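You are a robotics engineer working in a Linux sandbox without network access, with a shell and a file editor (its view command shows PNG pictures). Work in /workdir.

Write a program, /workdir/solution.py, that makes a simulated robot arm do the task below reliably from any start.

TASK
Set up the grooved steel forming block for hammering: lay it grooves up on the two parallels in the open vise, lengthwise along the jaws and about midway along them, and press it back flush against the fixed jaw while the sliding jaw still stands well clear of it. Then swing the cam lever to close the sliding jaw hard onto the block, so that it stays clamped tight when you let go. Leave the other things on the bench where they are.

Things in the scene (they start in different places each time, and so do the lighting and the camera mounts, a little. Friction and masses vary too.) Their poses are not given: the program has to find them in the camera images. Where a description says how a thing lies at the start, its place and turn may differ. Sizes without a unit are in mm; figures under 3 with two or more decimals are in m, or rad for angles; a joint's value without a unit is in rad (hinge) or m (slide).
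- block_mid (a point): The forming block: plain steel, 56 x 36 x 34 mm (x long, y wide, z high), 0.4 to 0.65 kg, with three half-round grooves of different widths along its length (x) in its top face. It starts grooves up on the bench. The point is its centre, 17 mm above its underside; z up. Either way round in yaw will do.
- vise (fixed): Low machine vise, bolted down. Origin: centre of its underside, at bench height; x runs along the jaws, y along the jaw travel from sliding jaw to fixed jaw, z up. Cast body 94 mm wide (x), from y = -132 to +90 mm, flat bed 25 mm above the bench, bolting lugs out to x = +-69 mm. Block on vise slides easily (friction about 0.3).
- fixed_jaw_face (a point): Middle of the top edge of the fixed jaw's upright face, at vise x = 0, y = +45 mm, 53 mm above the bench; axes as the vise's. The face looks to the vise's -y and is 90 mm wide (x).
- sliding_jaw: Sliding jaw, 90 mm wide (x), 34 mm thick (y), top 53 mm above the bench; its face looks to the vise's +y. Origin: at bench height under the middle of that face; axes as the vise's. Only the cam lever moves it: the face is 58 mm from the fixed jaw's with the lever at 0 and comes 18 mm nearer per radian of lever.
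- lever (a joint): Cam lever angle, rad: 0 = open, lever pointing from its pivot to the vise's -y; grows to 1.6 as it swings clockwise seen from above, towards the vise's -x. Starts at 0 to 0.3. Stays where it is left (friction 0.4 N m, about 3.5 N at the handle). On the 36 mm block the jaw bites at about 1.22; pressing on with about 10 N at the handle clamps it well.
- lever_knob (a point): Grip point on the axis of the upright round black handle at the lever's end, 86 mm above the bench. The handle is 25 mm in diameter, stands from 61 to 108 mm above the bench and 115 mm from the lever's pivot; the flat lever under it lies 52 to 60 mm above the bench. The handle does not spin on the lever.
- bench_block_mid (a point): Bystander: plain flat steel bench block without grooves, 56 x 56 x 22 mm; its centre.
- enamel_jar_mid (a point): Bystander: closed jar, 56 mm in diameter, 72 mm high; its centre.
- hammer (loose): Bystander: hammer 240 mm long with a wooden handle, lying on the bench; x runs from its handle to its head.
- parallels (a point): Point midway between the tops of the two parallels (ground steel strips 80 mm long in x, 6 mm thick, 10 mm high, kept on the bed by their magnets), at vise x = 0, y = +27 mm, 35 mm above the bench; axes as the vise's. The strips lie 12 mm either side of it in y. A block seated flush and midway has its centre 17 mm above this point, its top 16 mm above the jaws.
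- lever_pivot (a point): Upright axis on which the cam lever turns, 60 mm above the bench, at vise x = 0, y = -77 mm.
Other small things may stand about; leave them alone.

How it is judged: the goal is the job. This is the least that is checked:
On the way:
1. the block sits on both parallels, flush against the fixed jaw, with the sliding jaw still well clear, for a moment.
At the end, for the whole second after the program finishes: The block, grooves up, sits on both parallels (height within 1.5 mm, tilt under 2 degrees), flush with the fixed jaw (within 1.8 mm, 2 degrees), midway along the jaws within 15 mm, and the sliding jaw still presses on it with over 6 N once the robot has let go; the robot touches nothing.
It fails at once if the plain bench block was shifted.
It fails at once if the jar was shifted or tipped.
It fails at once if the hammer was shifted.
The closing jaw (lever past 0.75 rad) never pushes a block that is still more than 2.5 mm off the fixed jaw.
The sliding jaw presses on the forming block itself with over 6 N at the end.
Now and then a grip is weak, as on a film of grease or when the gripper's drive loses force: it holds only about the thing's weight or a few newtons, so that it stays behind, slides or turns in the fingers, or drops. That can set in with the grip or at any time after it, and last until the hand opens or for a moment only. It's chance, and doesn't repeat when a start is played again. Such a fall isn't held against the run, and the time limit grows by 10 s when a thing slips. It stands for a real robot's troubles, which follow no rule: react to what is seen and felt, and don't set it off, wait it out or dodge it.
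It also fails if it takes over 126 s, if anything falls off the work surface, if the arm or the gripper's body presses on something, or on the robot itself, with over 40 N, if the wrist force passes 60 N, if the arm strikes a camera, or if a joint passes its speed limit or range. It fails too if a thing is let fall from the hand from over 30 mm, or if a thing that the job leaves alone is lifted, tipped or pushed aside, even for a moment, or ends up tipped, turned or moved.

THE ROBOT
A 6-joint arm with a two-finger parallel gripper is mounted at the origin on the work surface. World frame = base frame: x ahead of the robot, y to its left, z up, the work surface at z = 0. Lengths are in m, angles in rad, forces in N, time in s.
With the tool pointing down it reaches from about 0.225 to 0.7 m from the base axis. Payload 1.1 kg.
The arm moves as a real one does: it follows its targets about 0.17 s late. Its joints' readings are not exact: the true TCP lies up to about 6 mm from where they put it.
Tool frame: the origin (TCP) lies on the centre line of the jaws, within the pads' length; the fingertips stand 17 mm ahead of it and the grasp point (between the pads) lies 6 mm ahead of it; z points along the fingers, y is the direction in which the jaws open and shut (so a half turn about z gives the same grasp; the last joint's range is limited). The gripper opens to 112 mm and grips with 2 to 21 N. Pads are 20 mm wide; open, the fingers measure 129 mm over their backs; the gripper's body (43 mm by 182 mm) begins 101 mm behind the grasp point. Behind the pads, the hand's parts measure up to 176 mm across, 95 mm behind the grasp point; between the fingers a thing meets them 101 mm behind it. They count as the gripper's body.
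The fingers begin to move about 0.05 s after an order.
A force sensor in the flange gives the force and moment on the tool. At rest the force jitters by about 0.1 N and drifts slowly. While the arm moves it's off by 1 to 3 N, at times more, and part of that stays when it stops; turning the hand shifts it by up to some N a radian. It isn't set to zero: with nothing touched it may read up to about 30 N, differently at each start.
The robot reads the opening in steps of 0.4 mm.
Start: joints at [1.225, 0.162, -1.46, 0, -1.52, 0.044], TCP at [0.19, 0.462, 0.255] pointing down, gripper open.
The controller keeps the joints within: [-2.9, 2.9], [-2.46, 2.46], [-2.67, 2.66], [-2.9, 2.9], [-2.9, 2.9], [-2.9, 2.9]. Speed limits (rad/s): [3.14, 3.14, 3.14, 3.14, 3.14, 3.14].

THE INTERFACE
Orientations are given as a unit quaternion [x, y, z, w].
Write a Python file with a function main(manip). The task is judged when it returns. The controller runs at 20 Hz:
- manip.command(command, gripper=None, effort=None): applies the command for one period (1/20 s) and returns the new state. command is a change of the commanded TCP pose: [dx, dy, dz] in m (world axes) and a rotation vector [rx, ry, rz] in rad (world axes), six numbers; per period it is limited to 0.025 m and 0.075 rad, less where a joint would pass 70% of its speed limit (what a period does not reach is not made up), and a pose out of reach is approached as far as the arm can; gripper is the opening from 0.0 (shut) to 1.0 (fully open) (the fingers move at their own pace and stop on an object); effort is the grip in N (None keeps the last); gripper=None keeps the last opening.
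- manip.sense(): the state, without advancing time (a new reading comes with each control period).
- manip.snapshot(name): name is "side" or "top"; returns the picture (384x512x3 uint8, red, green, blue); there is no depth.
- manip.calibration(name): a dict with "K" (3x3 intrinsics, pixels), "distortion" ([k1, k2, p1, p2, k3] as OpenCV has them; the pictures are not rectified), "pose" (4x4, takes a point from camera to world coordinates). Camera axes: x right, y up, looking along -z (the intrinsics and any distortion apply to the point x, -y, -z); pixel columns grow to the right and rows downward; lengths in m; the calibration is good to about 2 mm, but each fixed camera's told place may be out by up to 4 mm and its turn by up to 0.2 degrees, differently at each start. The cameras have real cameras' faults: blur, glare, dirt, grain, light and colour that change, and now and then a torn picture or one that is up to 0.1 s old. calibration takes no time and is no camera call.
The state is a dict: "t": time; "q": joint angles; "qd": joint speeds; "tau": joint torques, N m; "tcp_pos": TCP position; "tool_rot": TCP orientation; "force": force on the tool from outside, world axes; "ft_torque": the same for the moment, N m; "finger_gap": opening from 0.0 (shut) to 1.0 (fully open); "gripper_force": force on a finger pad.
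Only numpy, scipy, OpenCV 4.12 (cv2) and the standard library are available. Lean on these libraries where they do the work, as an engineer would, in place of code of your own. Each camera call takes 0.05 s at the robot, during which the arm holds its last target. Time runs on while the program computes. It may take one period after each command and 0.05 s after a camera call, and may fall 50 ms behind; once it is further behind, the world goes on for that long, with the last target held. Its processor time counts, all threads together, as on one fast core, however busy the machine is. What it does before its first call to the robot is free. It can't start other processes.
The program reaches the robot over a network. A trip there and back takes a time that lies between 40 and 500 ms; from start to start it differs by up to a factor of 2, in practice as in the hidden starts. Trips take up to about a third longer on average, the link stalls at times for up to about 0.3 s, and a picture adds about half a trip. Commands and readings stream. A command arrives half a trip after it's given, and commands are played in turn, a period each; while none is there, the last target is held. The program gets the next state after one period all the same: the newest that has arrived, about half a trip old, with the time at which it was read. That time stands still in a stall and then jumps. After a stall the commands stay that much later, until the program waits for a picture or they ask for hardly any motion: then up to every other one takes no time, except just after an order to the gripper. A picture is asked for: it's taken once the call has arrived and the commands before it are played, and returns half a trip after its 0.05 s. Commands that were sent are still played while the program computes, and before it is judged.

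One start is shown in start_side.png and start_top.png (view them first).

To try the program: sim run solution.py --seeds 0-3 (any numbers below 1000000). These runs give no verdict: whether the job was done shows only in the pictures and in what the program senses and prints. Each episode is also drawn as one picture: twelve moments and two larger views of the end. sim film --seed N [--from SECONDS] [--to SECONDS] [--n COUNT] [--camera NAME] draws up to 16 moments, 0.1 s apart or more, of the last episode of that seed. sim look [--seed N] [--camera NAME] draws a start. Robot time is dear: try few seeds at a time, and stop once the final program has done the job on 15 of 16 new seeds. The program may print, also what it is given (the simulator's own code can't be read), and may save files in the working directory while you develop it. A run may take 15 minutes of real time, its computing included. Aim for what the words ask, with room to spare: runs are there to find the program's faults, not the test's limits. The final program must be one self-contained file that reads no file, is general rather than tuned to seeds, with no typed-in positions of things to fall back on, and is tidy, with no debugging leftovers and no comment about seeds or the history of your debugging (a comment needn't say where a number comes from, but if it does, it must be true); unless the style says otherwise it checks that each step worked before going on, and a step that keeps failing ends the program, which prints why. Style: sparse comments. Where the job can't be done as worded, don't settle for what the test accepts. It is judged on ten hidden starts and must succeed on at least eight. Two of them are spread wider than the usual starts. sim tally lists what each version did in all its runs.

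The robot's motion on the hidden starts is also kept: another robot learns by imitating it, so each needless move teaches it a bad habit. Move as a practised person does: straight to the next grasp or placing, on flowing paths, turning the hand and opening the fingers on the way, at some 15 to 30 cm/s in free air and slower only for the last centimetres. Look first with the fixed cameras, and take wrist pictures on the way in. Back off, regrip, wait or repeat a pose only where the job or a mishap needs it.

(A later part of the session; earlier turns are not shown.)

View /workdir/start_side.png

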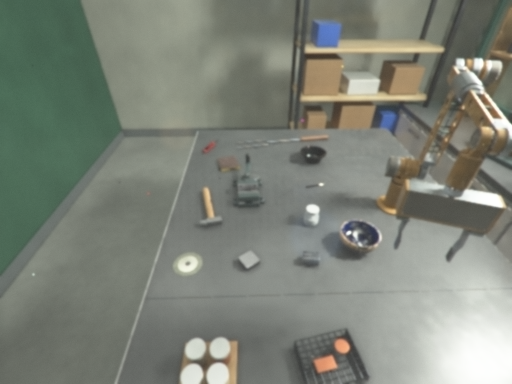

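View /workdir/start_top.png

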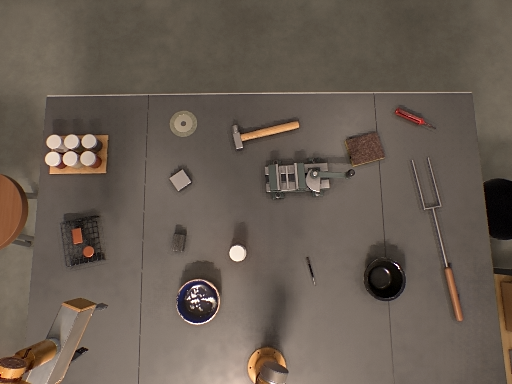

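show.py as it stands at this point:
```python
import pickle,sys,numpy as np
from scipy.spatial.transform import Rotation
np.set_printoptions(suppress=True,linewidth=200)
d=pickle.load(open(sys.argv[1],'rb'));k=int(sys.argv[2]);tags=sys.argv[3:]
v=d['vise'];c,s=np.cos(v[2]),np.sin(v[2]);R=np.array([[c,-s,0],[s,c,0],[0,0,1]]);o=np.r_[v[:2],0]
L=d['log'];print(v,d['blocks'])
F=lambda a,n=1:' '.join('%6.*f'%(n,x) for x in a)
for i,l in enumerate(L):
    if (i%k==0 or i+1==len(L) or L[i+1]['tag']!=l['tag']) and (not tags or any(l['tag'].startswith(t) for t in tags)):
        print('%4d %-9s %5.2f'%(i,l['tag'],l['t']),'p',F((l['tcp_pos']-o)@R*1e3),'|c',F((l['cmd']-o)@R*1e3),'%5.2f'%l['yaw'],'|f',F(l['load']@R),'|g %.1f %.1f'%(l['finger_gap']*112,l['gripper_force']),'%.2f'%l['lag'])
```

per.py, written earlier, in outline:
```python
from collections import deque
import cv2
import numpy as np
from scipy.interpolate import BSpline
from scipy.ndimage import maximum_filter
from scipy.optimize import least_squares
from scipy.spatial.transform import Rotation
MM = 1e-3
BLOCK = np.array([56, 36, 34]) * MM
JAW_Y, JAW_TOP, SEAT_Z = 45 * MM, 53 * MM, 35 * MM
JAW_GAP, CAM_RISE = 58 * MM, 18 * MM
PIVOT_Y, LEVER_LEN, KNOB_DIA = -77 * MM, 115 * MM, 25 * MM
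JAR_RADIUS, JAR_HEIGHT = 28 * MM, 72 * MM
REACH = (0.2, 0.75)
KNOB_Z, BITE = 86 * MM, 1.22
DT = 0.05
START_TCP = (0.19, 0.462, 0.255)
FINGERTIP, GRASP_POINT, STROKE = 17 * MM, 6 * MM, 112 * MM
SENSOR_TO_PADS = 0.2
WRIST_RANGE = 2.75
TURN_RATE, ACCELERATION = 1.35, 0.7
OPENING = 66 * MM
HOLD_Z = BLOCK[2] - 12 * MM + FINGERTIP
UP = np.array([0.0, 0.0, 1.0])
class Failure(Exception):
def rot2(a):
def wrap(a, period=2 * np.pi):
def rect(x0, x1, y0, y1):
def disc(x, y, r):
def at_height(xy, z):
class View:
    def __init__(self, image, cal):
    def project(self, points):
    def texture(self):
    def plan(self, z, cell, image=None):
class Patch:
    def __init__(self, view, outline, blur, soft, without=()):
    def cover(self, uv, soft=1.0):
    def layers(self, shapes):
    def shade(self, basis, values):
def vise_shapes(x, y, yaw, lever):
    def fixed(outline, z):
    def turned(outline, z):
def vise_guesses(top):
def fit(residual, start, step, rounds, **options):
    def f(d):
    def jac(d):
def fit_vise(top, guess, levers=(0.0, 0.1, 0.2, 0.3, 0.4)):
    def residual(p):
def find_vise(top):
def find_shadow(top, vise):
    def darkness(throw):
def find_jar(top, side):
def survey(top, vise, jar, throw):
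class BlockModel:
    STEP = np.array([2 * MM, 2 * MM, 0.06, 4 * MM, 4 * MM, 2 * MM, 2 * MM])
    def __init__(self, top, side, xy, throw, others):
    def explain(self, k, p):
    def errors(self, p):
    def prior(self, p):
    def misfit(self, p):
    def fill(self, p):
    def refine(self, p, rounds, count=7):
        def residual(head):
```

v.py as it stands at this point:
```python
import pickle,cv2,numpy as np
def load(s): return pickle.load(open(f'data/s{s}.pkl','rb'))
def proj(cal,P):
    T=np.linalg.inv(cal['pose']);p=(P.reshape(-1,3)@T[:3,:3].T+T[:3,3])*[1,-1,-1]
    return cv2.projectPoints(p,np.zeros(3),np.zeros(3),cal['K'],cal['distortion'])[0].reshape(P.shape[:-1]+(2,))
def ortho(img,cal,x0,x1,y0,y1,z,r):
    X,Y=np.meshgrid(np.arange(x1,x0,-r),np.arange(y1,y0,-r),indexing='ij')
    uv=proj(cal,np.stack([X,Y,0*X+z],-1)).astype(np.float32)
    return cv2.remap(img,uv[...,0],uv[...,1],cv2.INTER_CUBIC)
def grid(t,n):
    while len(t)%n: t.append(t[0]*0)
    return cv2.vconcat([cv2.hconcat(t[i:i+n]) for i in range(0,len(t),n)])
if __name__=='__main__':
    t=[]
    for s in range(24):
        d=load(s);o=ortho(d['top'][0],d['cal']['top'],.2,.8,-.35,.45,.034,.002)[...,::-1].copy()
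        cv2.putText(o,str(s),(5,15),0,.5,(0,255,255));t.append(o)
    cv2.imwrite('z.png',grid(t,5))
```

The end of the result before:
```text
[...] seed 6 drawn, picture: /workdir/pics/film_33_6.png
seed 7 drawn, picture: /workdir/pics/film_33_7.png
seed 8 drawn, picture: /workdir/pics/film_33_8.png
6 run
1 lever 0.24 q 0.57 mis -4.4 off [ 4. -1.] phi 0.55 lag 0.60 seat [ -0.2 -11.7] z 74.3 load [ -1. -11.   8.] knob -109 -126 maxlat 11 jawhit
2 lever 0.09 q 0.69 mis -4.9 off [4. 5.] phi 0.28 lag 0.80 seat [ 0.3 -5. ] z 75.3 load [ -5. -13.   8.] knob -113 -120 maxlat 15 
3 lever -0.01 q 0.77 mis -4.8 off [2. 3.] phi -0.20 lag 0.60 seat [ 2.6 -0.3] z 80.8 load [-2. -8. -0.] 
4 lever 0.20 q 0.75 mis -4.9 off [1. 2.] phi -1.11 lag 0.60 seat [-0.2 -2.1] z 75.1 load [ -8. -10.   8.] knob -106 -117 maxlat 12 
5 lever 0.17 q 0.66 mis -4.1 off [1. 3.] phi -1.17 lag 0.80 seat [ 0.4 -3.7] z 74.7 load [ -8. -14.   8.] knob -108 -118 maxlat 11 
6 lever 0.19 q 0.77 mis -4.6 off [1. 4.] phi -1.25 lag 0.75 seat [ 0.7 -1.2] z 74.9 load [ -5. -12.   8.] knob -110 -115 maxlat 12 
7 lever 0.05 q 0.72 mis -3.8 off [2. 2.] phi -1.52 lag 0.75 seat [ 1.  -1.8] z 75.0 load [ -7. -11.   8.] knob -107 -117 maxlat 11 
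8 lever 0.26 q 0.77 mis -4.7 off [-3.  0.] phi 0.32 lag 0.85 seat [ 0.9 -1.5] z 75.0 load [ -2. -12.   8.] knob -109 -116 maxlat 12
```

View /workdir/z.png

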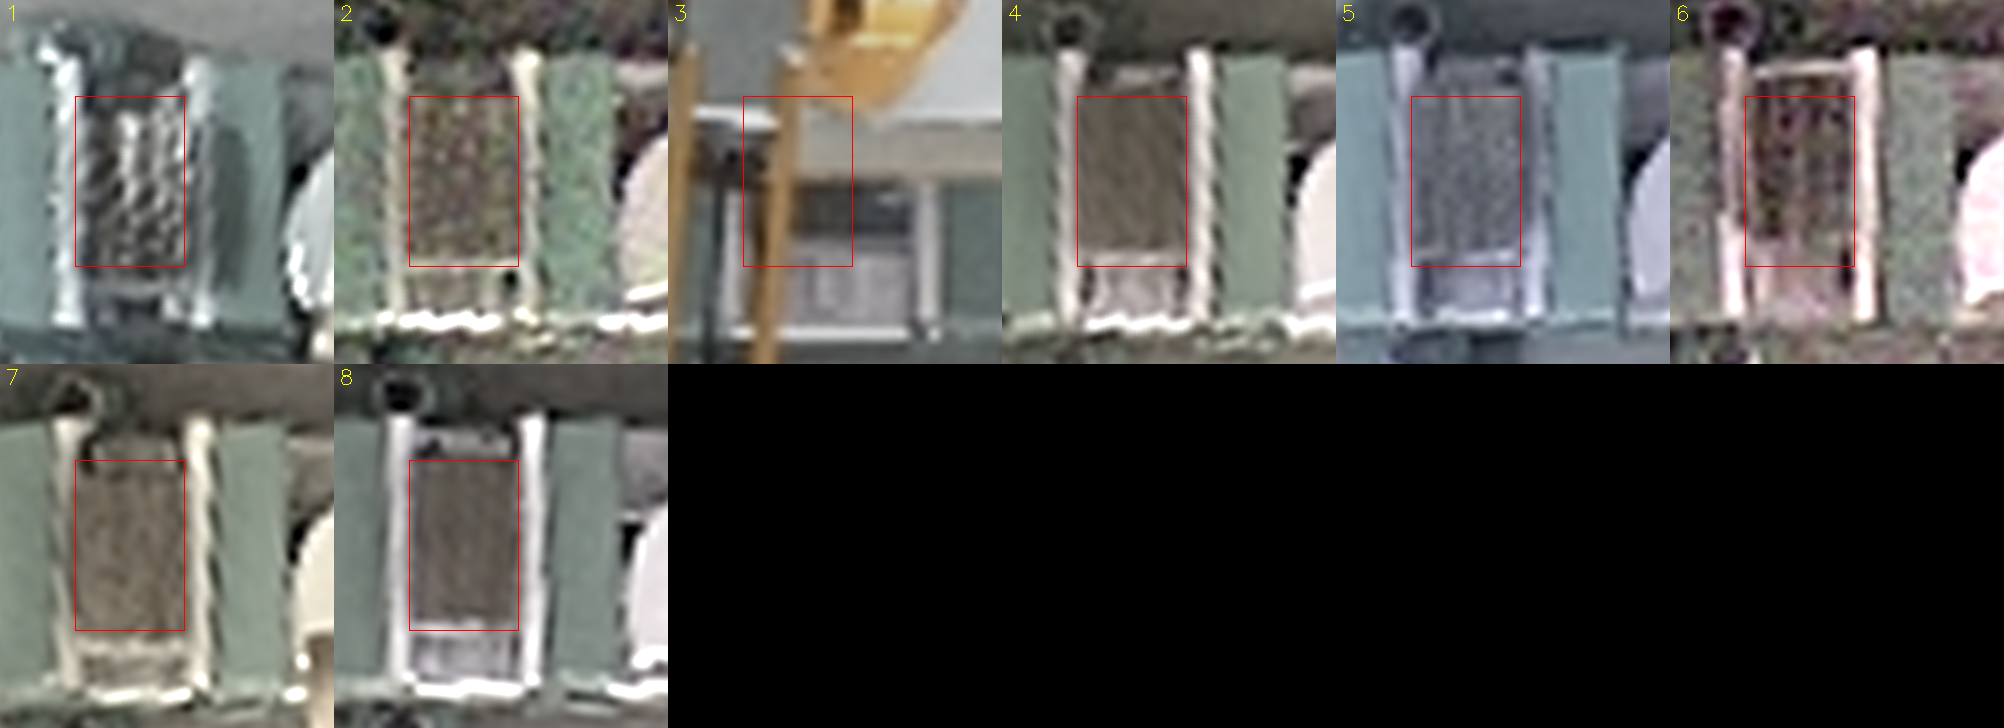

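```bash
cd /workdir; python3 show.py logs/r3.pkl 4 pick.clo carry press seat | head -130; python3 show.py logs/r7.pkl 3 pick.clo carry.gli place step | head -70
```

```bash
cd /workdir; cat > h.py <<'E'
import pickle,sys,numpy as np,cv2
from per import *
import v
t=[]
for s in sys.argv[1:]:
    d=pickle.load(open(f'logs/r{s}.pkl','rb'));st=d['hand_s2'];M=Rotation.from_quat(st['tool_rot']).as_matrix()
    for n,k in(('top','hand'),('side','hand_side')):
        V=View(d[k],d['cal'][n]);u,w=V.project((st['tcp_pos']+M@[0,0,-.11])[None])[0].round().astype(int)
        im=cv2.copyMakeBorder(d[k],60,60,60,60,0)
        o=cv2.resize(im[w+10:w+110,u+10:u+110],None,fx=5,fy=5,interpolation=2)[...,::-1].copy()
        for z in(-.095,):
            P=at_height(rect(-.0215,.0215,-.091,.091),z)@M.T+st['tcp_pos']
            cv2.polylines(o,[((V.project(P)-[u-50.5,w-50.5])*5).astype(np.int32)],True,(0,0,255))
        t.append(o)
cv2.imwrite('z.png',v.grid(t,4))
E
python3 h.py 3 4 5 6 7 8
```

View /workdir/z.png

```text
[ 0.60899906 -0.10174817  0.02923083 -0.00665511] [(np.float64(-4.801778678407689), array([0.42577479, 0.33257824, 2.96842901, 0.02909396, 0.00250541, 0.00246898, 0.00300187]))]
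  44 pick.clo   4.98 p -170.7  439.8   72.9 |c -170.5  439.5   39.0 -0.17 |f    0.2    0.0   -1.3 |g 66.1 0.0 0.60
  48 pick.clo   5.16 p -169.5  438.8   53.6 |c -170.5  439.5   39.0 -0.17 |f    0.2    0.0   -0.5 |g 66.1 0.0 0.65
  52 pick.clo   6.63 p -170.2  439.6   39.8 |c -170.5  439.5   39.0 -0.17 |f    0.1   -2.4    2.6 |g 35.8 21.0 0.60
  56 carry.gli  6.83 p -170.2  439.7   39.8 |c -170.4  439.4   51.0 -0.17 |f    0.2   -3.8    5.1 |g 35.8 21.0 0.60
  60 carry.gli  7.03 p -170.2  439.8   39.8 |c -167.6  432.5   83.2 -0.17 |f    0.1   -4.0    5.4 |g 35.8 21.0 0.60
  64 carry.gli  7.19 p -170.2  439.8   39.8 |c -155.7  402.9  103.2 -0.17 |f    0.2   -3.9    5.2 |g 35.8 21.0 0.60
  68 carry.gli  7.41 p -180.9  439.0   48.6 |c -137.4  357.3  110.8 -0.14 |f    0.5    0.5   -6.1 |g 35.8 20.9 0.60
  72 carry.gli  7.61 p -167.1  432.2   84.5 |c -118.8  311.2  113.3 -0.11 |f    0.2    0.7   -7.4 |g 35.8 20.9 0.60
  76 carry.gli  7.82 p -153.1  398.3  104.5 |c -100.2  265.0  113.9 -0.08 |f   -0.1    0.4   -6.5 |g 35.8 20.9 0.60
  80 carry.gli  7.93 p -141.7  373.3  111.1 |c  -81.6  218.8  114.0 -0.05 |f    0.1    0.1   -5.6 |g 35.8 20.9 0.60
  84 carry.gli  8.19 p -117.2  314.0  115.6 |c  -63.0  172.6  114.0 -0.02 |f    0.0    0.0   -6.6 |g 35.8 20.9 0.60
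  88 carry.gli  8.43 p  -98.2  259.0  116.3 |c  -44.4  126.4  113.7  0.01 |f    0.1   -0.1   -6.7 |g 35.8 20.9 0.60
  92 carry.gli  8.62 p  -79.9  213.0  116.7 |c  -25.9   80.2  112.9  0.03 |f   -0.0   -0.0   -6.9 |g 35.8 20.9 0.60
  96 carry.gli  8.75 p  -68.4  184.2  116.7 |c  -10.0   40.7  110.9  0.03 |f   -0.0   -0.0   -6.7 |g 35.8 20.9 0.60
 100 carry.gli  9.00 p  -46.5  129.1  116.5 |c   -2.3   21.7  107.0  0.03 |f    0.1   -0.2   -6.6 |g 35.8 20.9 0.60
 104 carry.gli  9.22 p  -27.2   82.5  115.6 |c   -0.1   16.2  100.1  0.03 |f   -0.1    0.1   -6.7 |g 35.8 20.9 0.60
 108 carry.gli  9.41 p  -11.4   41.7  113.8 |c    0.0   16.0   95.8  0.03 |f    0.3   -0.7   -6.5 |g 35.8 20.9 0.60
 112 carry.cre  9.63 p   -3.0   21.8  107.4 |c    0.0   16.0   92.8  0.03 |f    0.0   -0.2    0.3 |g 35.8 20.9 0.60
 116 carry.cre  9.82 p   -0.7   17.7  100.6 |c    0.0   16.0   89.8  0.03 |f    0.0   -0.1   -0.1 |g 35.8 20.9 0.60
 120 carry.cre 10.00 p    0.7   17.2   97.9 |c    0.0   16.0   86.8  0.03 |f   -0.0    0.1    0.3 |g 35.8 20.9 0.60
 124 carry.cre 10.22 p    1.7   16.8   94.8 |c    0.0   16.0   83.8  0.03 |f   -0.0    0.2   -0.2 |g 35.8 20.9 0.60
 128 carry.cre 10.37 p    0.8   16.7   91.7 |c    0.0   16.0   80.8  0.03 |f    0.0    0.1   -0.4 |g 35.8 20.9 0.60
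 132 carry.cre 10.60 p   -0.8   16.7   87.6 |c    0.0   16.0   77.8  0.03 |f   -0.1    0.1   -0.4 |g 35.8 20.9 0.60
 136 press.cre 10.79 p    0.3   16.5   84.8 |c    0.0   18.6   77.8  0.03 |f    0.0    0.1   -0.7 |g 35.8 20.9 0.60
 140 press.cre 11.02 p    0.0   16.5   81.3 |c    0.0   21.3   77.8  0.03 |f   -0.0    0.1   -0.1 |g 35.8 20.9 0.60
 144 press.cre 11.19 p   -0.4   16.6   78.8 |c    0.0   23.9   77.8  0.03 |f   -0.0    0.1   -0.6 |g 35.8 20.9 0.60
 148 press.cre 11.40 p   -0.3   17.9   78.0 |c    0.0   26.6   77.8  0.03 |f   -0.1   -0.0   -0.8 |g 35.8 20.9 0.60
 152 press.cre 11.61 p   -0.3   21.3   77.3 |c    0.0   29.2   77.8  0.03 |f   -0.1    0.1   -0.7 |g 35.8 20.9 0.60
 156 press.cre 11.75 p   -0.3   23.4   76.9 |c   -0.0   31.8   77.8  0.03 |f   -0.1    0.1   -0.5 |g 35.8 20.9 0.60
 160 press.cre 12.01 p   -0.3   25.7   76.6 |c   -0.0   34.5   77.8  0.03 |f   -0.0   -0.4   -0.8 |g 35.8 20.9 0.60
 164 press.cre 12.14 p   -0.1   25.8   77.4 |c   -0.0   37.1   77.8  0.03 |f   -0.2   -1.9   -1.1 |g 35.8 20.9 0.60
 168 press.cre 12.38 p    0.2   26.1   78.0 |c   -0.0   37.8   76.5  0.03 |f   -0.5   -4.8   -1.3 |g 35.8 20.9 0.60
 172 press.cre 12.62 p    0.3   26.3   78.3 |c   -0.0   37.8   74.9  0.03 |f    0.3   -8.9   -2.2 |g 35.8 21.0 0.60
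 176 press.cre 12.83 p    0.4   26.6   78.7 |c   -0.0   37.8   73.2  0.03 |f    0.4  -10.6   -2.0 |g 35.8 21.0 0.60
 180 press.cre 12.99 p    0.4   26.6   78.7 |c   -0.0   37.8   71.6  0.03 |f   -0.4  -10.9   -0.2 |g 35.8 21.0 0.60
 184 press.cre 13.18 p    0.4   26.6   78.7 |c   -0.0   37.8   69.9  0.03 |f   -1.2  -10.7    1.4 |g 35.8 21.0 0.60
 188 press.cre 13.43 p    0.6   26.6   78.1 |c   -0.0   37.8   68.3  0.03 |f   -1.2  -10.6    2.2 |g 35.8 21.0 0.60
 192 press.cre 13.62 p    0.8   26.6   77.4 |c   -0.0   37.8   66.6  0.03 |f   -1.2  -10.5    2.1 |g 35.8 21.0 0.60
 196 press.cre 13.78 p    0.9   26.6   76.9 |c   -0.0   37.8   64.9  0.03 |f   -1.2  -10.5    2.3 |g 35.8 21.0 0.60
 200 press.cre 14.03 p    1.2   26.6   76.0 |c   -0.0   37.8   63.3  0.03 |f   -1.1  -10.4    2.7 |g 35.8 21.0 0.60
 204 press.cre 14.23 p    1.4   26.6   75.5 |c   -0.0   37.8   61.6  0.03 |f   -1.2  -10.3    3.1 |g 35.8 21.0 0.60
 206 press.cre 14.31 p    1.4   26.6   75.5 |c   -0.0   37.8   60.8  0.03 |f   -1.2  -10.2    3.8 |g 35.8 21.0 0.60
 208 seat.rel  14.39 p    1.5   26.6   75.4 |c    0.3   35.1   64.3  0.03 |f   -1.3  -10.1    4.4 |g 35.8 21.0 0.60
 212 seat.rel  14.62 p    1.8   26.5   75.2 |c    1.2   28.5   73.0  0.03 |f   -2.2   -9.9    6.3 |g 35.8 21.0 0.60
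 216 seat.rel  14.81 p    1.8   26.5   75.1 |c    1.4   26.6   75.5  0.03 |f   -3.7   -9.5    9.3 |g 35.8 21.0 0.60
 220 seat.rel  14.93 p    1.8   26.5   75.1 |c    1.4   26.6   75.5  0.03 |f   -4.4   -9.3   10.6 |g 35.8 21.0 0.60
 222 seat.gli  14.93 p    1.8   26.5   75.1 |c    0.0   26.6   76.8  0.03 |f   -4.3   -9.4   10.5 |g 35.8 21.0 0.60
 224 seat.wai  15.22 p    1.4   26.3   75.6 |c    0.0   26.6   76.8  0.03 |f   -2.9   -8.3    7.3 |g 35.8 21.0 0.60
 228 seat.wai  15.43 p    0.8   26.2   76.6 |c    0.0   26.6   76.8  0.03 |f    0.5   -4.9   -0.7 |g 35.8 21.0 0.60
 232 seat.wai  15.62 p    3.3   31.7   80.0 |c    0.0   26.6   76.8  0.03 |f   -0.1   -1.1    5.3 |g 55.9 0.0 0.60
 234 seat.wai  15.71 p    3.3   33.3   80.0 |c    0.0   26.6   76.8  0.03 |f   -0.0    0.1    6.7 |g 64.5 0.0 0.60
 236 seat.clo  15.77 p    3.4   32.3   79.9 |c    0.0   26.6   76.8  0.03 |f   -0.0    0.3    6.1 |g 65.7 0.0 0.60
 240 seat.clo  15.93 p    1.7   29.0   78.6 |c    0.0   26.6   76.8  0.03 |f   -0.0    0.1    6.2 |g 66.1 0.0 0.60
 244 seat.clo  16.23 p   -0.0   25.9   77.2 |c    0.0   26.6   76.8  0.03 |f   -0.0    0.1    5.7 |g 62.2 0.0 0.60
 248 seat.clo  16.43 p   -0.2   25.8   77.0 |c    0.0   26.6   76.8  0.03 |f   -0.0    0.2    6.7 |g 37.0 0.0 0.60
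 251 seat.clo  16.58 p   -0.2   25.8   77.0 |c    0.0   26.6   76.8  0.03 |f   -0.1    0.2    6.8 |g 35.8 21.0 0.60
 252 seat.gli  16.63 p   -0.2   25.8   77.0 |c    0.0   26.6   78.3  0.03 |f   -0.0    0.2    6.7 |g 35.8 21.0 0.60
 253 seat.gli  16.68 p   -0.2   25.8   77.0 |c    0.0   26.6   79.8  0.03 |f   -0.1    0.2    6.7 |g 35.8 21.0 0.60
 256 seat.wai  16.83 p   -0.2   25.8   77.0 |c    0.0   26.6   79.8  0.03 |f   -0.1    0.2    6.7 |g 35.8 21.0 0.60
 260 seat.wai  17.02 p   -0.2   25.8   77.0 |c    0.0   26.6   79.8  0.03 |f   -0.1    0.2    6.8 |g 35.8 21.0 0.60
 264 seat.wai  17.21 p   -0.2   25.8   77.1 |c    0.0   26.6   79.8  0.03 |f   -0.0    0.2    6.4 |g 35.8 21.0 0.60
 268 seat.wai  17.39 p   -1.0   25.8   77.1 |c    0.0   26.6   79.8  0.03 |f    0.6   -0.0    3.7 |g 35.8 21.0 0.60
 272 seat.wai  17.58 p   -1.9   25.9   77.1 |c    0.0   26.6   79.8  0.03 |f    0.6   -0.5    1.4 |g 35.8 21.0 0.60
 273 seat.wai  17.63 p   -2.0   25.9   77.1 |c    0.0   26.6   79.8  0.03 |f    0.6   -0.7    0.7 |g 35.8 21.0 0.60
 276 press.cre 17.78 p   -2.2   25.9   77.3 |c   -0.0   28.5   79.8  0.03 |f   -0.0   -1.3   -3.1 |g 35.8 21.0 0.60
 280 press.cre 18.02 p   -1.8   25.9   78.7 |c   -0.0   31.2   79.8  0.03 |f   -0.6   -2.0   -3.7 |g 35.8 21.0 0.60
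 284 press.cre 18.22 p   -1.2   26.0   80.0 |c   -0.0   32.5   79.0  0.03 |f   -0.8   -2.0   -3.5 |g 35.8 21.0 0.60
 288 press.cre 18.38 p   -1.1   26.1   80.2 |c   -0.0   32.5   77.3  0.03 |f   -1.0   -3.9   -3.6 |g 35.8 21.0 0.60
 292 press.cre 18.57 p   -1.0   26.2   80.4 |c   -0.0   32.5   75.7  0.03 |f   -1.3   -7.0   -4.8 |g 35.8 21.0 0.60
 296 press.cre 18.82 p   -1.0   26.2   80.5 |c   -0.0   32.5   74.1  0.03 |f   -1.6   -8.7   -5.1 |g 35.8 21.0 0.60
 300 press.cre 19.00 p   -0.8   26.2   80.5 |c   -0.0   32.5   72.4  0.03 |f   -2.2   -8.6   -4.8 |g 35.8 21.0 0.60
 304 press.cre 19.18 p   -0.0   26.2   80.6 |c   -0.0   32.5   70.8  0.03 |f   -2.8   -8.0   -3.5 |g 35.8 21.0 0.60
 308 press.cre 19.38 p    0.6   26.2   80.3 |c   -0.0   32.5   69.2  0.03 |f   -2.7   -7.9   -2.3 |g 35.8 21.0 0.60
 312 press.cre 19.61 p    1.2   26.2   79.9 |c   -0.0   32.5   67.5  0.03 |f   -2.5   -7.8   -1.9 |g 35.8 21.0 0.60
 316 press.cre 19.83 p    1.8   26.2   79.3 |c   -0.0   32.5   65.9  0.03 |f   -2.3   -7.8   -1.6 |g 35.8 21.0 0.60
 320 press.cre 19.97 p    2.1   26.2   78.8 |c   -0.0   32.5   64.3  0.03 |f   -2.1   -7.6   -1.1 |g 35.8 21.0 0.60
 323 press.cre 20.12 p    2.6   26.2   78.0 |c   -0.0   32.5   63.0  0.03 |f   -1.9   -7.6   -1.1 |g 35.8 21.0 0.60
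 324 seat.rel  20.18 p    2.7   26.2   77.7 |c    0.3   31.9   64.5  0.03 |f   -1.8   -7.6   -1.4 |g 35.8 21.0 0.60
 328 seat.rel  20.43 p    3.1   26.2   77.2 |c    2.1   27.5   74.9  0.03 |f   -2.3   -7.4    0.2 |g 35.8 21.0 0.60
 332 seat.rel  20.62 p    3.1   26.2   77.1 |c    2.6   26.2   78.0  0.03 |f   -3.7   -7.0    2.6 |g 35.8 21.0 0.60
 336 seat.rel  20.82 p    3.1   26.2   77.2 |c    2.6   26.2   78.0  0.03 |f   -4.6   -6.8    4.3 |g 35.8 21.0 0.60
 338 seat.gli  20.93 p    3.1   26.2   77.3 |c    0.0   26.2   79.0  0.03 |f   -2.8   -7.1    1.0 |g 35.8 21.0 0.60
 340 seat.wai  21.03 p    3.1   26.1   79.0 |c    0.0   26.2   79.0  0.03 |f   -1.2   -6.4   -4.1 |g 35.8 21.0 0.60
 344 seat.wai  21.13 p    3.3   26.4   80.9 |c    0.0   26.2   79.0  0.03 |f   -1.1   -4.8   -3.2 |g 36.2 0.8 0.60
 348 seat.wai  21.39 p    5.3   32.2   84.2 |c    0.0   26.2   79.0  0.03 |f   -0.8    0.1    3.5 |g 64.1 0.0 0.60
 350 seat.wai  21.49 p    3.7   30.0   82.1 |c    0.0   26.2   79.0  0.03 |f   -0.6    0.2    3.2 |g 65.7 0.0 0.60
 352 seat.clo  21.63 p    0.8   27.3   80.2 |c    0.0   26.2   79.0  0.03 |f   -0.6    0.2    3.2 |g 66.1 0.0 0.60
 356 seat.clo  21.83 p   -0.1   26.3   79.2 |c    0.0   26.2   79.0  0.03 |f   -0.6    0.2    3.8 |g 66.1 0.0 0.60
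 360 seat.clo  22.02 p   -0.2   26.2   79.2 |c    0.0   26.2   79.0  0.03 |f   -0.6    0.2    3.7 |g 57.8 0.0 0.60
 364 seat.clo  22.21 p   -0.2   25.8   79.4 |c    0.0   26.2   79.0  0.03 |f   -0.6    0.2    3.2 |g 35.4 21.0 0.60
 366 seat.clo  22.32 p   -0.2   25.8   79.4 |c    0.0   26.2   79.0  0.03 |f   -0.5    0.2    3.5 |g 35.4 21.0 0.60
 368 seat.gli  22.43 p   -0.2   25.8   79.4 |c    0.0   26.2   82.0  0.03 |f   -0.6   -0.2    3.5 |g 35.4 21.0 0.60
 372 seat.wai  22.63 p   -0.2   25.8   79.4 |c    0.0   26.2   82.0  0.03 |f   -0.6    0.0    3.6 |g 35.4 21.0 0.60
 376 seat.wai  22.83 p   -0.2   25.9   79.4 |c    0.0   26.2   82.0  0.03 |f   -0.6   -0.4    3.4 |g 35.4 21.0 0.60
 380 seat.wai  23.00 p   -0.2   25.9   79.5 |c    0.0   26.2   82.0  0.03 |f   -0.6   -1.0    1.1 |g 35.4 21.0 0.60
 384 seat.wai  23.18 p   -1.2   25.9   79.5 |c    0.0   26.2   82.0  0.03 |f    0.6   -1.5   -0.8 |g 35.4 21.0 0.60
 388 seat.wai  23.40 p   -2.0   25.9   79.7 |c    0.0   26.2   82.0  0.03 |f    0.2   -1.8   -2.4 |g 35.4 21.0 0.60
 392 press.cre 23.62 p   -2.1   26.0   80.4 |c    0.0   28.8   82.0  0.03 |f   -0.6   -0.4   -3.1 |g 35.4 21.0 0.60
 396 press.cre 23.76 p   -1.7   26.0   81.2 |c    0.0   31.4   82.0  0.03 |f   -1.1   -1.1   -2.9 |g 35.4 21.0 0.60
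 400 press.cre 24.02 p   -1.4   26.0   82.2 |c    0.0   34.0   82.0  0.03 |f   -1.2   -1.5   -2.7 |g 35.4 21.0 0.60
 404 press.cre 24.23 p   -1.3   26.2   82.5 |c    0.0   34.7   80.8  0.03 |f   -1.4   -3.8   -3.5 |g 35.4 21.0 0.60
 408 press.cre 24.39 p   -1.1   26.3   82.8 |c    0.0   34.7   79.1  0.03 |f   -1.7   -6.3   -4.0 |g 35.4 21.0 0.60
 412 press.cre 24.63 p   -1.0   26.8   83.9 |c    0.0   34.7   77.5  0.03 |f   -1.9   -8.1   -3.4 |g 35.0 21.0 0.60
 416 press.cre 24.82 p   -0.8   26.8   83.9 |c    0.0   34.7   75.8  0.03 |f   -2.4   -8.7   -3.2 |g 35.0 21.0 0.60
 420 press.cre 25.03 p   -0.3   26.8   83.9 |c    0.0   34.7   74.1  0.03 |f   -3.3   -8.3   -2.6 |g 35.0 21.0 0.60
 424 press.cre 25.23 p    0.4   26.8   83.6 |c    0.0   34.7   72.5  0.03 |f   -3.5   -8.1   -1.4 |g 35.0 21.0 0.60
 428 press.cre 25.43 p    1.0   26.7   83.1 |c    0.0   34.7   70.8  0.03 |f   -3.3   -8.1   -0.9 |g 35.0 21.0 0.60
 432 press.cre 25.63 p    1.4   26.7   82.6 |c    0.0   34.7   69.2  0.03 |f   -3.1   -8.1   -0.7 |g 35.0 21.0 0.60
 436 press.cre 25.82 p    1.9   26.7   82.1 |c    0.0   34.7   67.5  0.03 |f   -3.0   -8.0   -0.2 |g 35.0 21.0 0.60
 440 press.cre 26.02 p    2.4   26.7   81.1 |c    0.0   34.7   65.8  0.03 |f   -2.7   -8.0   -0.1 |g 35.0 21.0 0.60
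 441 press.cre 26.07 p    2.6   26.7   80.8 |c    0.0   34.7   65.4  0.03 |f   -2.6   -8.0   -0.4 |g 35.0 21.0 0.60
 444 seat.rel  26.22 p    2.7   26.6   80.4 |c    1.3   30.7   73.0  0.03 |f   -2.6   -7.9    0.4 |g 35.0 21.0 0.60
 448 seat.rel  26.40 p    2.7   26.6   80.3 |c    2.6   26.7   80.8  0.03 |f   -3.9   -7.6    2.8 |g 35.4 21.0 0.60
 452 seat.rel  26.63 p    2.8   26.6   80.2 |c    2.6   26.7   80.8  0.03 |f   -5.1   -7.2    5.2 |g 35.4 21.0 0.60
 454 seat.rel  26.69 p    2.8   26.6   80.2 |c    2.6   26.7   80.8  0.03 |f   -5.4   -7.1    5.9 |g 35.4 21.0 0.60
 456 seat.gli  26.79 p    2.8   26.6   80.4 |c    0.0   26.7   81.4  0.03 |f   -4.2   -7.3    4.2 |g 35.0 21.0 0.60
 460 seat.wai  27.02 p    3.5   26.5   83.8 |c    0.0   26.7   81.4  0.03 |f   -1.3   -4.6   -3.5 |g 35.0 21.0 0.60
 464 seat.wai  27.19 p    7.9   34.8   88.3 |c    0.0   26.7   81.4  0.03 |f   -0.5    0.8    3.3 |g 51.9 0.0 0.60
 468 seat.wai  27.39 p    4.1   29.6   85.6 |c    0.0   26.7   81.4  0.03 |f   -0.8    1.8    3.9 |g 65.7 0.0 0.60
 472 seat.clo  27.59 p    0.7   27.4   83.0 |c    0.0   26.7   81.4  0.03 |f   -0.8    1.8    3.5 |g 66.1 0.0 0.60
 476 seat.clo  27.78 p    0.1   27.0   82.3 |c    0.0   26.7   81.4  0.03 |f   -0.7    1.8    3.8 |g 66.1 0.0 0.60
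 480 seat.clo  28.03 p   -0.0   27.0   82.0 |c    0.0   26.7   81.4  0.03 |f   -0.7    1.7    3.8 |g 50.4 0.0 0.60
 484 seat.clo  28.23 p    0.5   25.4   83.0 |c    0.0   26.7   81.4  0.03 |f   -0.9    1.6    5.5 |g 23.6 1.5 0.60
 488 seat.clo  28.42 p    0.5   25.3   83.0 |c    0.0   26.7   81.4  0.03 |f   -0.8    1.0    7.7 |g 2.0 1.9 0.60
 491 seat.clo  28.56 p    0.5   25.7   83.0 |c    0.0   26.7   81.4  0.03 |f   -0.8    1.1    7.8 |g 0.4 2.0 0.60
 492 seat.rel  28.61 p    0.5   25.7   83.0 |c    0.3   26.2   82.2  0.03 |f   -0.8    1.1    7.9 |g 0.4 2.0 0.60
 496 seat.rel  28.83 p    0.5   25.7   83.0 |c    0.5   25.7   83.0  0.03 |f   -0.9    1.1    7.8 |g 0.4 2.0 0.60
 499 seat.rel  28.98 p    0.5   25.7   83.0 |c    0.5   25.7   83.0  0.03 |f   -0.8    1.0    7.6 |g 0.4 2.0 0.60
[ 0.58742069  0.01439078 -0.16235425  0.04728678] [(np.float64(-3.7798439270403685), array([0.44692215, 0.4079408 , 1.46169227, 0.02961474, 0.01025661, 0.00207045, 0.0020472 ]))]
  42 pick.clo   7.18 p -217.4  364.2  107.8 |c -202.3  365.7   39.0  1.46 |f    0.2    0.0   -0.4 |g 66.1 0.0 0.75
  45 pick.clo   7.35 p -204.1  368.1   81.8 |c -202.3  365.7   39.0  1.46 |f   -0.1   -0.1    0.1 |g 66.1 0.0 0.75
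  48 pick.clo   9.24 p -202.6  366.3   39.9 |c -202.3  365.7   39.0  1.46 |f   -0.0    0.0   -0.9 |g 35.8 21.0 0.80
  50 pick.clo   9.37 p -202.6  366.3   39.9 |c -202.3  365.7   39.0  1.46 |f   -1.1   -1.3    2.2 |g 35.8 21.0 0.75
  51 carry.gli  9.42 p -202.5  366.5   39.9 |c -202.3  365.7   40.0  1.46 |f   -1.7   -2.0    3.4 |g 35.8 21.0 0.75
  54 carry.gli  9.57 p -202.5  366.5   39.9 |c -202.2  365.6   50.9  1.46 |f   -1.6   -1.9    3.8 |g 35.8 21.0 0.75
  57 carry.gli  9.71 p -202.5  366.6   39.8 |c -200.5  362.6   76.1  1.46 |f   -1.6   -1.8    4.5 |g 35.8 21.0 0.75
  60 carry.gli  9.84 p -202.5  366.6   39.8 |c -193.2  350.1   95.3  1.44 |f   -1.6   -1.8    4.6 |g 35.8 21.0 0.75
  63 carry.gli  9.99 p -202.5  366.6   39.8 |c -177.7  323.2  106.7  1.33 |f   -1.6   -1.8    5.0 |g 35.8 21.0 0.75
  66 carry.gli 10.17 p -202.5  366.6   39.8 |c -159.1  291.2  111.4  1.16 |f   -1.7   -1.8    4.9 |g 35.8 21.0 0.75
  69 carry.gli 10.31 p -204.9  363.2   41.0 |c -140.8  259.5  113.3  0.97 |f    0.1    0.3    0.3 |g 35.8 21.0 0.75
  72 carry.gli 10.41 p -206.6  359.7   52.7 |c -123.6  229.9  113.9  0.76 |f   -0.7   -0.7   -6.4 |g 35.0 20.8 0.80
  73 carry.gli 10.46 p -204.2  361.1   64.1 |c -118.1  220.3  113.9  0.70 |f   -0.8   -0.9   -5.8 |g 23.2 0.0 0.80
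  74 place.gli 10.51 p -199.2  362.7   75.7 |c -118.1  220.3  113.9  0.70 |f   -0.6   -0.3   -4.0 |g 10.2 0.0 0.80
 108 pick.clo  12.19 p -187.2  337.8  103.3 |c -202.6  366.3   39.0  1.46 |f    0.0   -0.3    0.5 |g 66.1 0.0 0.80
 111 pick.clo  12.28 p -194.7  351.9   95.4 |c -202.6  366.3   39.0  1.46 |f   -0.6    0.1    1.1 |g 66.1 0.0 0.80
 114 pick.clo  12.53 p -202.0  368.3   64.9 |c -202.6  366.3   39.0  1.46 |f   -0.6    0.0    0.9 |g 66.1 0.0 0.85
 117 pick.clo  12.63 p -202.8  367.6   53.8 |c -202.6  366.3   39.0  1.46 |f   -0.4    0.1    0.2 |g 66.1 0.0 0.95
 120 pick.clo  12.87 p -203.2  366.8   41.4 |c -202.6  366.3   39.0  1.46 |f   -0.4   -0.0    0.2 |g 62.9 0.0 0.95
 123 pick.clo  12.98 p -203.1  366.9   40.2 |c -202.6  366.3   39.0  1.46 |f   -0.5   -0.0    0.6 |g 49.2 0.0 0.95
 126 pick.clo  13.13 p -202.6  367.1   39.9 |c -202.6  366.3   39.0  1.46 |f   -0.6   -0.2    1.1 |g 35.8 20.9 0.95
 127 pick.clo  13.16 p -202.6  367.1   39.9 |c -202.6  366.3   39.0  1.46 |f   -0.7   -0.3    1.3 |g 35.8 20.9 0.95
 129 carry.gli 13.25 p -202.6  367.1   39.9 |c -202.6  366.3   41.8  1.46 |f   -0.4   -0.1    1.1 |g 35.8 20.9 0.95
 132 carry.gli 13.44 p -202.6  367.1   39.9 |c -202.4  366.0   58.1  1.46 |f   -0.5   -0.1    1.3 |g 35.8 20.9 0.95
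 135 carry.gli 13.62 p -202.6  367.1   39.9 |c -199.1  360.3   83.7  1.46 |f   -0.7    0.1    1.8 |g 35.8 20.9 0.95
 138 carry.gli 13.73 p -202.6  367.1   39.9 |c -189.3  343.4  100.0  1.42 |f   -0.7    0.1    2.3 |g 35.8 20.9 0.95
 141 carry.gli 13.88 p -202.6  367.1   39.9 |c -171.8  313.1  108.8  1.28 |f   -0.8    0.2    2.4 |g 35.8 20.9 0.95
 144 carry.gli 14.03 p -203.2  366.0   40.0 |c -153.2  281.0  112.2  1.10 |f   -0.8    0.2    2.3 |g 35.8 20.9 0.95
 147 carry.gli 14.17 p -207.0  359.4   49.6 |c -135.2  249.9  113.6  0.90 |f   -0.1    0.3   -5.3 |g 35.8 20.9 0.95
 150 carry.gli 14.32 p -198.8  360.1   78.4 |c -118.2  220.7  113.9  0.70 |f   -0.6    0.2   -4.3 |g 35.8 20.9 0.95
 153 carry.gli 14.48 p -187.2  343.0  100.2 |c -101.5  191.8  114.0  0.50 |f   -0.5    0.4   -4.3 |g 35.8 20.9 0.95
 156 carry.gli 14.63 p -169.5  315.7  110.6 |c  -84.2  161.8  114.0  0.30 |f   -0.5    0.4   -3.9 |g 35.8 20.9 0.80
 159 carry.gli 14.82 p -150.3  279.9  114.7 |c  -65.6  129.7  113.9  0.10 |f    0.0   -0.3   -3.9 |g 35.8 20.9 0.75
 162 carry.gli 14.95 p -138.7  259.9  115.9 |c  -46.9   97.4  113.6 -0.06 |f   -0.2    0.2   -3.4 |g 35.8 20.9 0.75
 165 carry.gli 15.10 p -120.4  230.4  116.7 |c  -28.2   65.2  112.8 -0.16 |f   -0.2    0.2   -3.3 |g 35.8 20.9 0.75
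 168 carry.gli 15.22 p -107.2  206.9  116.8 |c  -13.2   39.2  111.2 -0.16 |f    0.1    0.0   -3.5 |g 35.8 20.9 0.75
 171 carry.gli 15.39 p  -87.8  172.1  116.8 |c   -4.8   24.6  108.5 -0.16 |f    0.2   -0.0   -3.2 |g 35.8 20.9 0.75
 174 carry.gli 15.54 p  -70.9  141.9  116.8 |c   -0.7   17.7  103.8 -0.16 |f    0.4   -0.1   -3.6 |g 35.8 20.9 0.80
 177 carry.gli 15.68 p  -55.6  112.4  116.9 |c   -0.0   16.5   98.8 -0.16 |f    0.4    0.0   -4.0 |g 35.8 20.9 0.80
 180 carry.gli 15.84 p  -36.1   76.2  116.4 |c    0.0   16.4   95.9 -0.16 |f    0.4   -0.3   -4.3 |g 35.8 20.9 0.80
```

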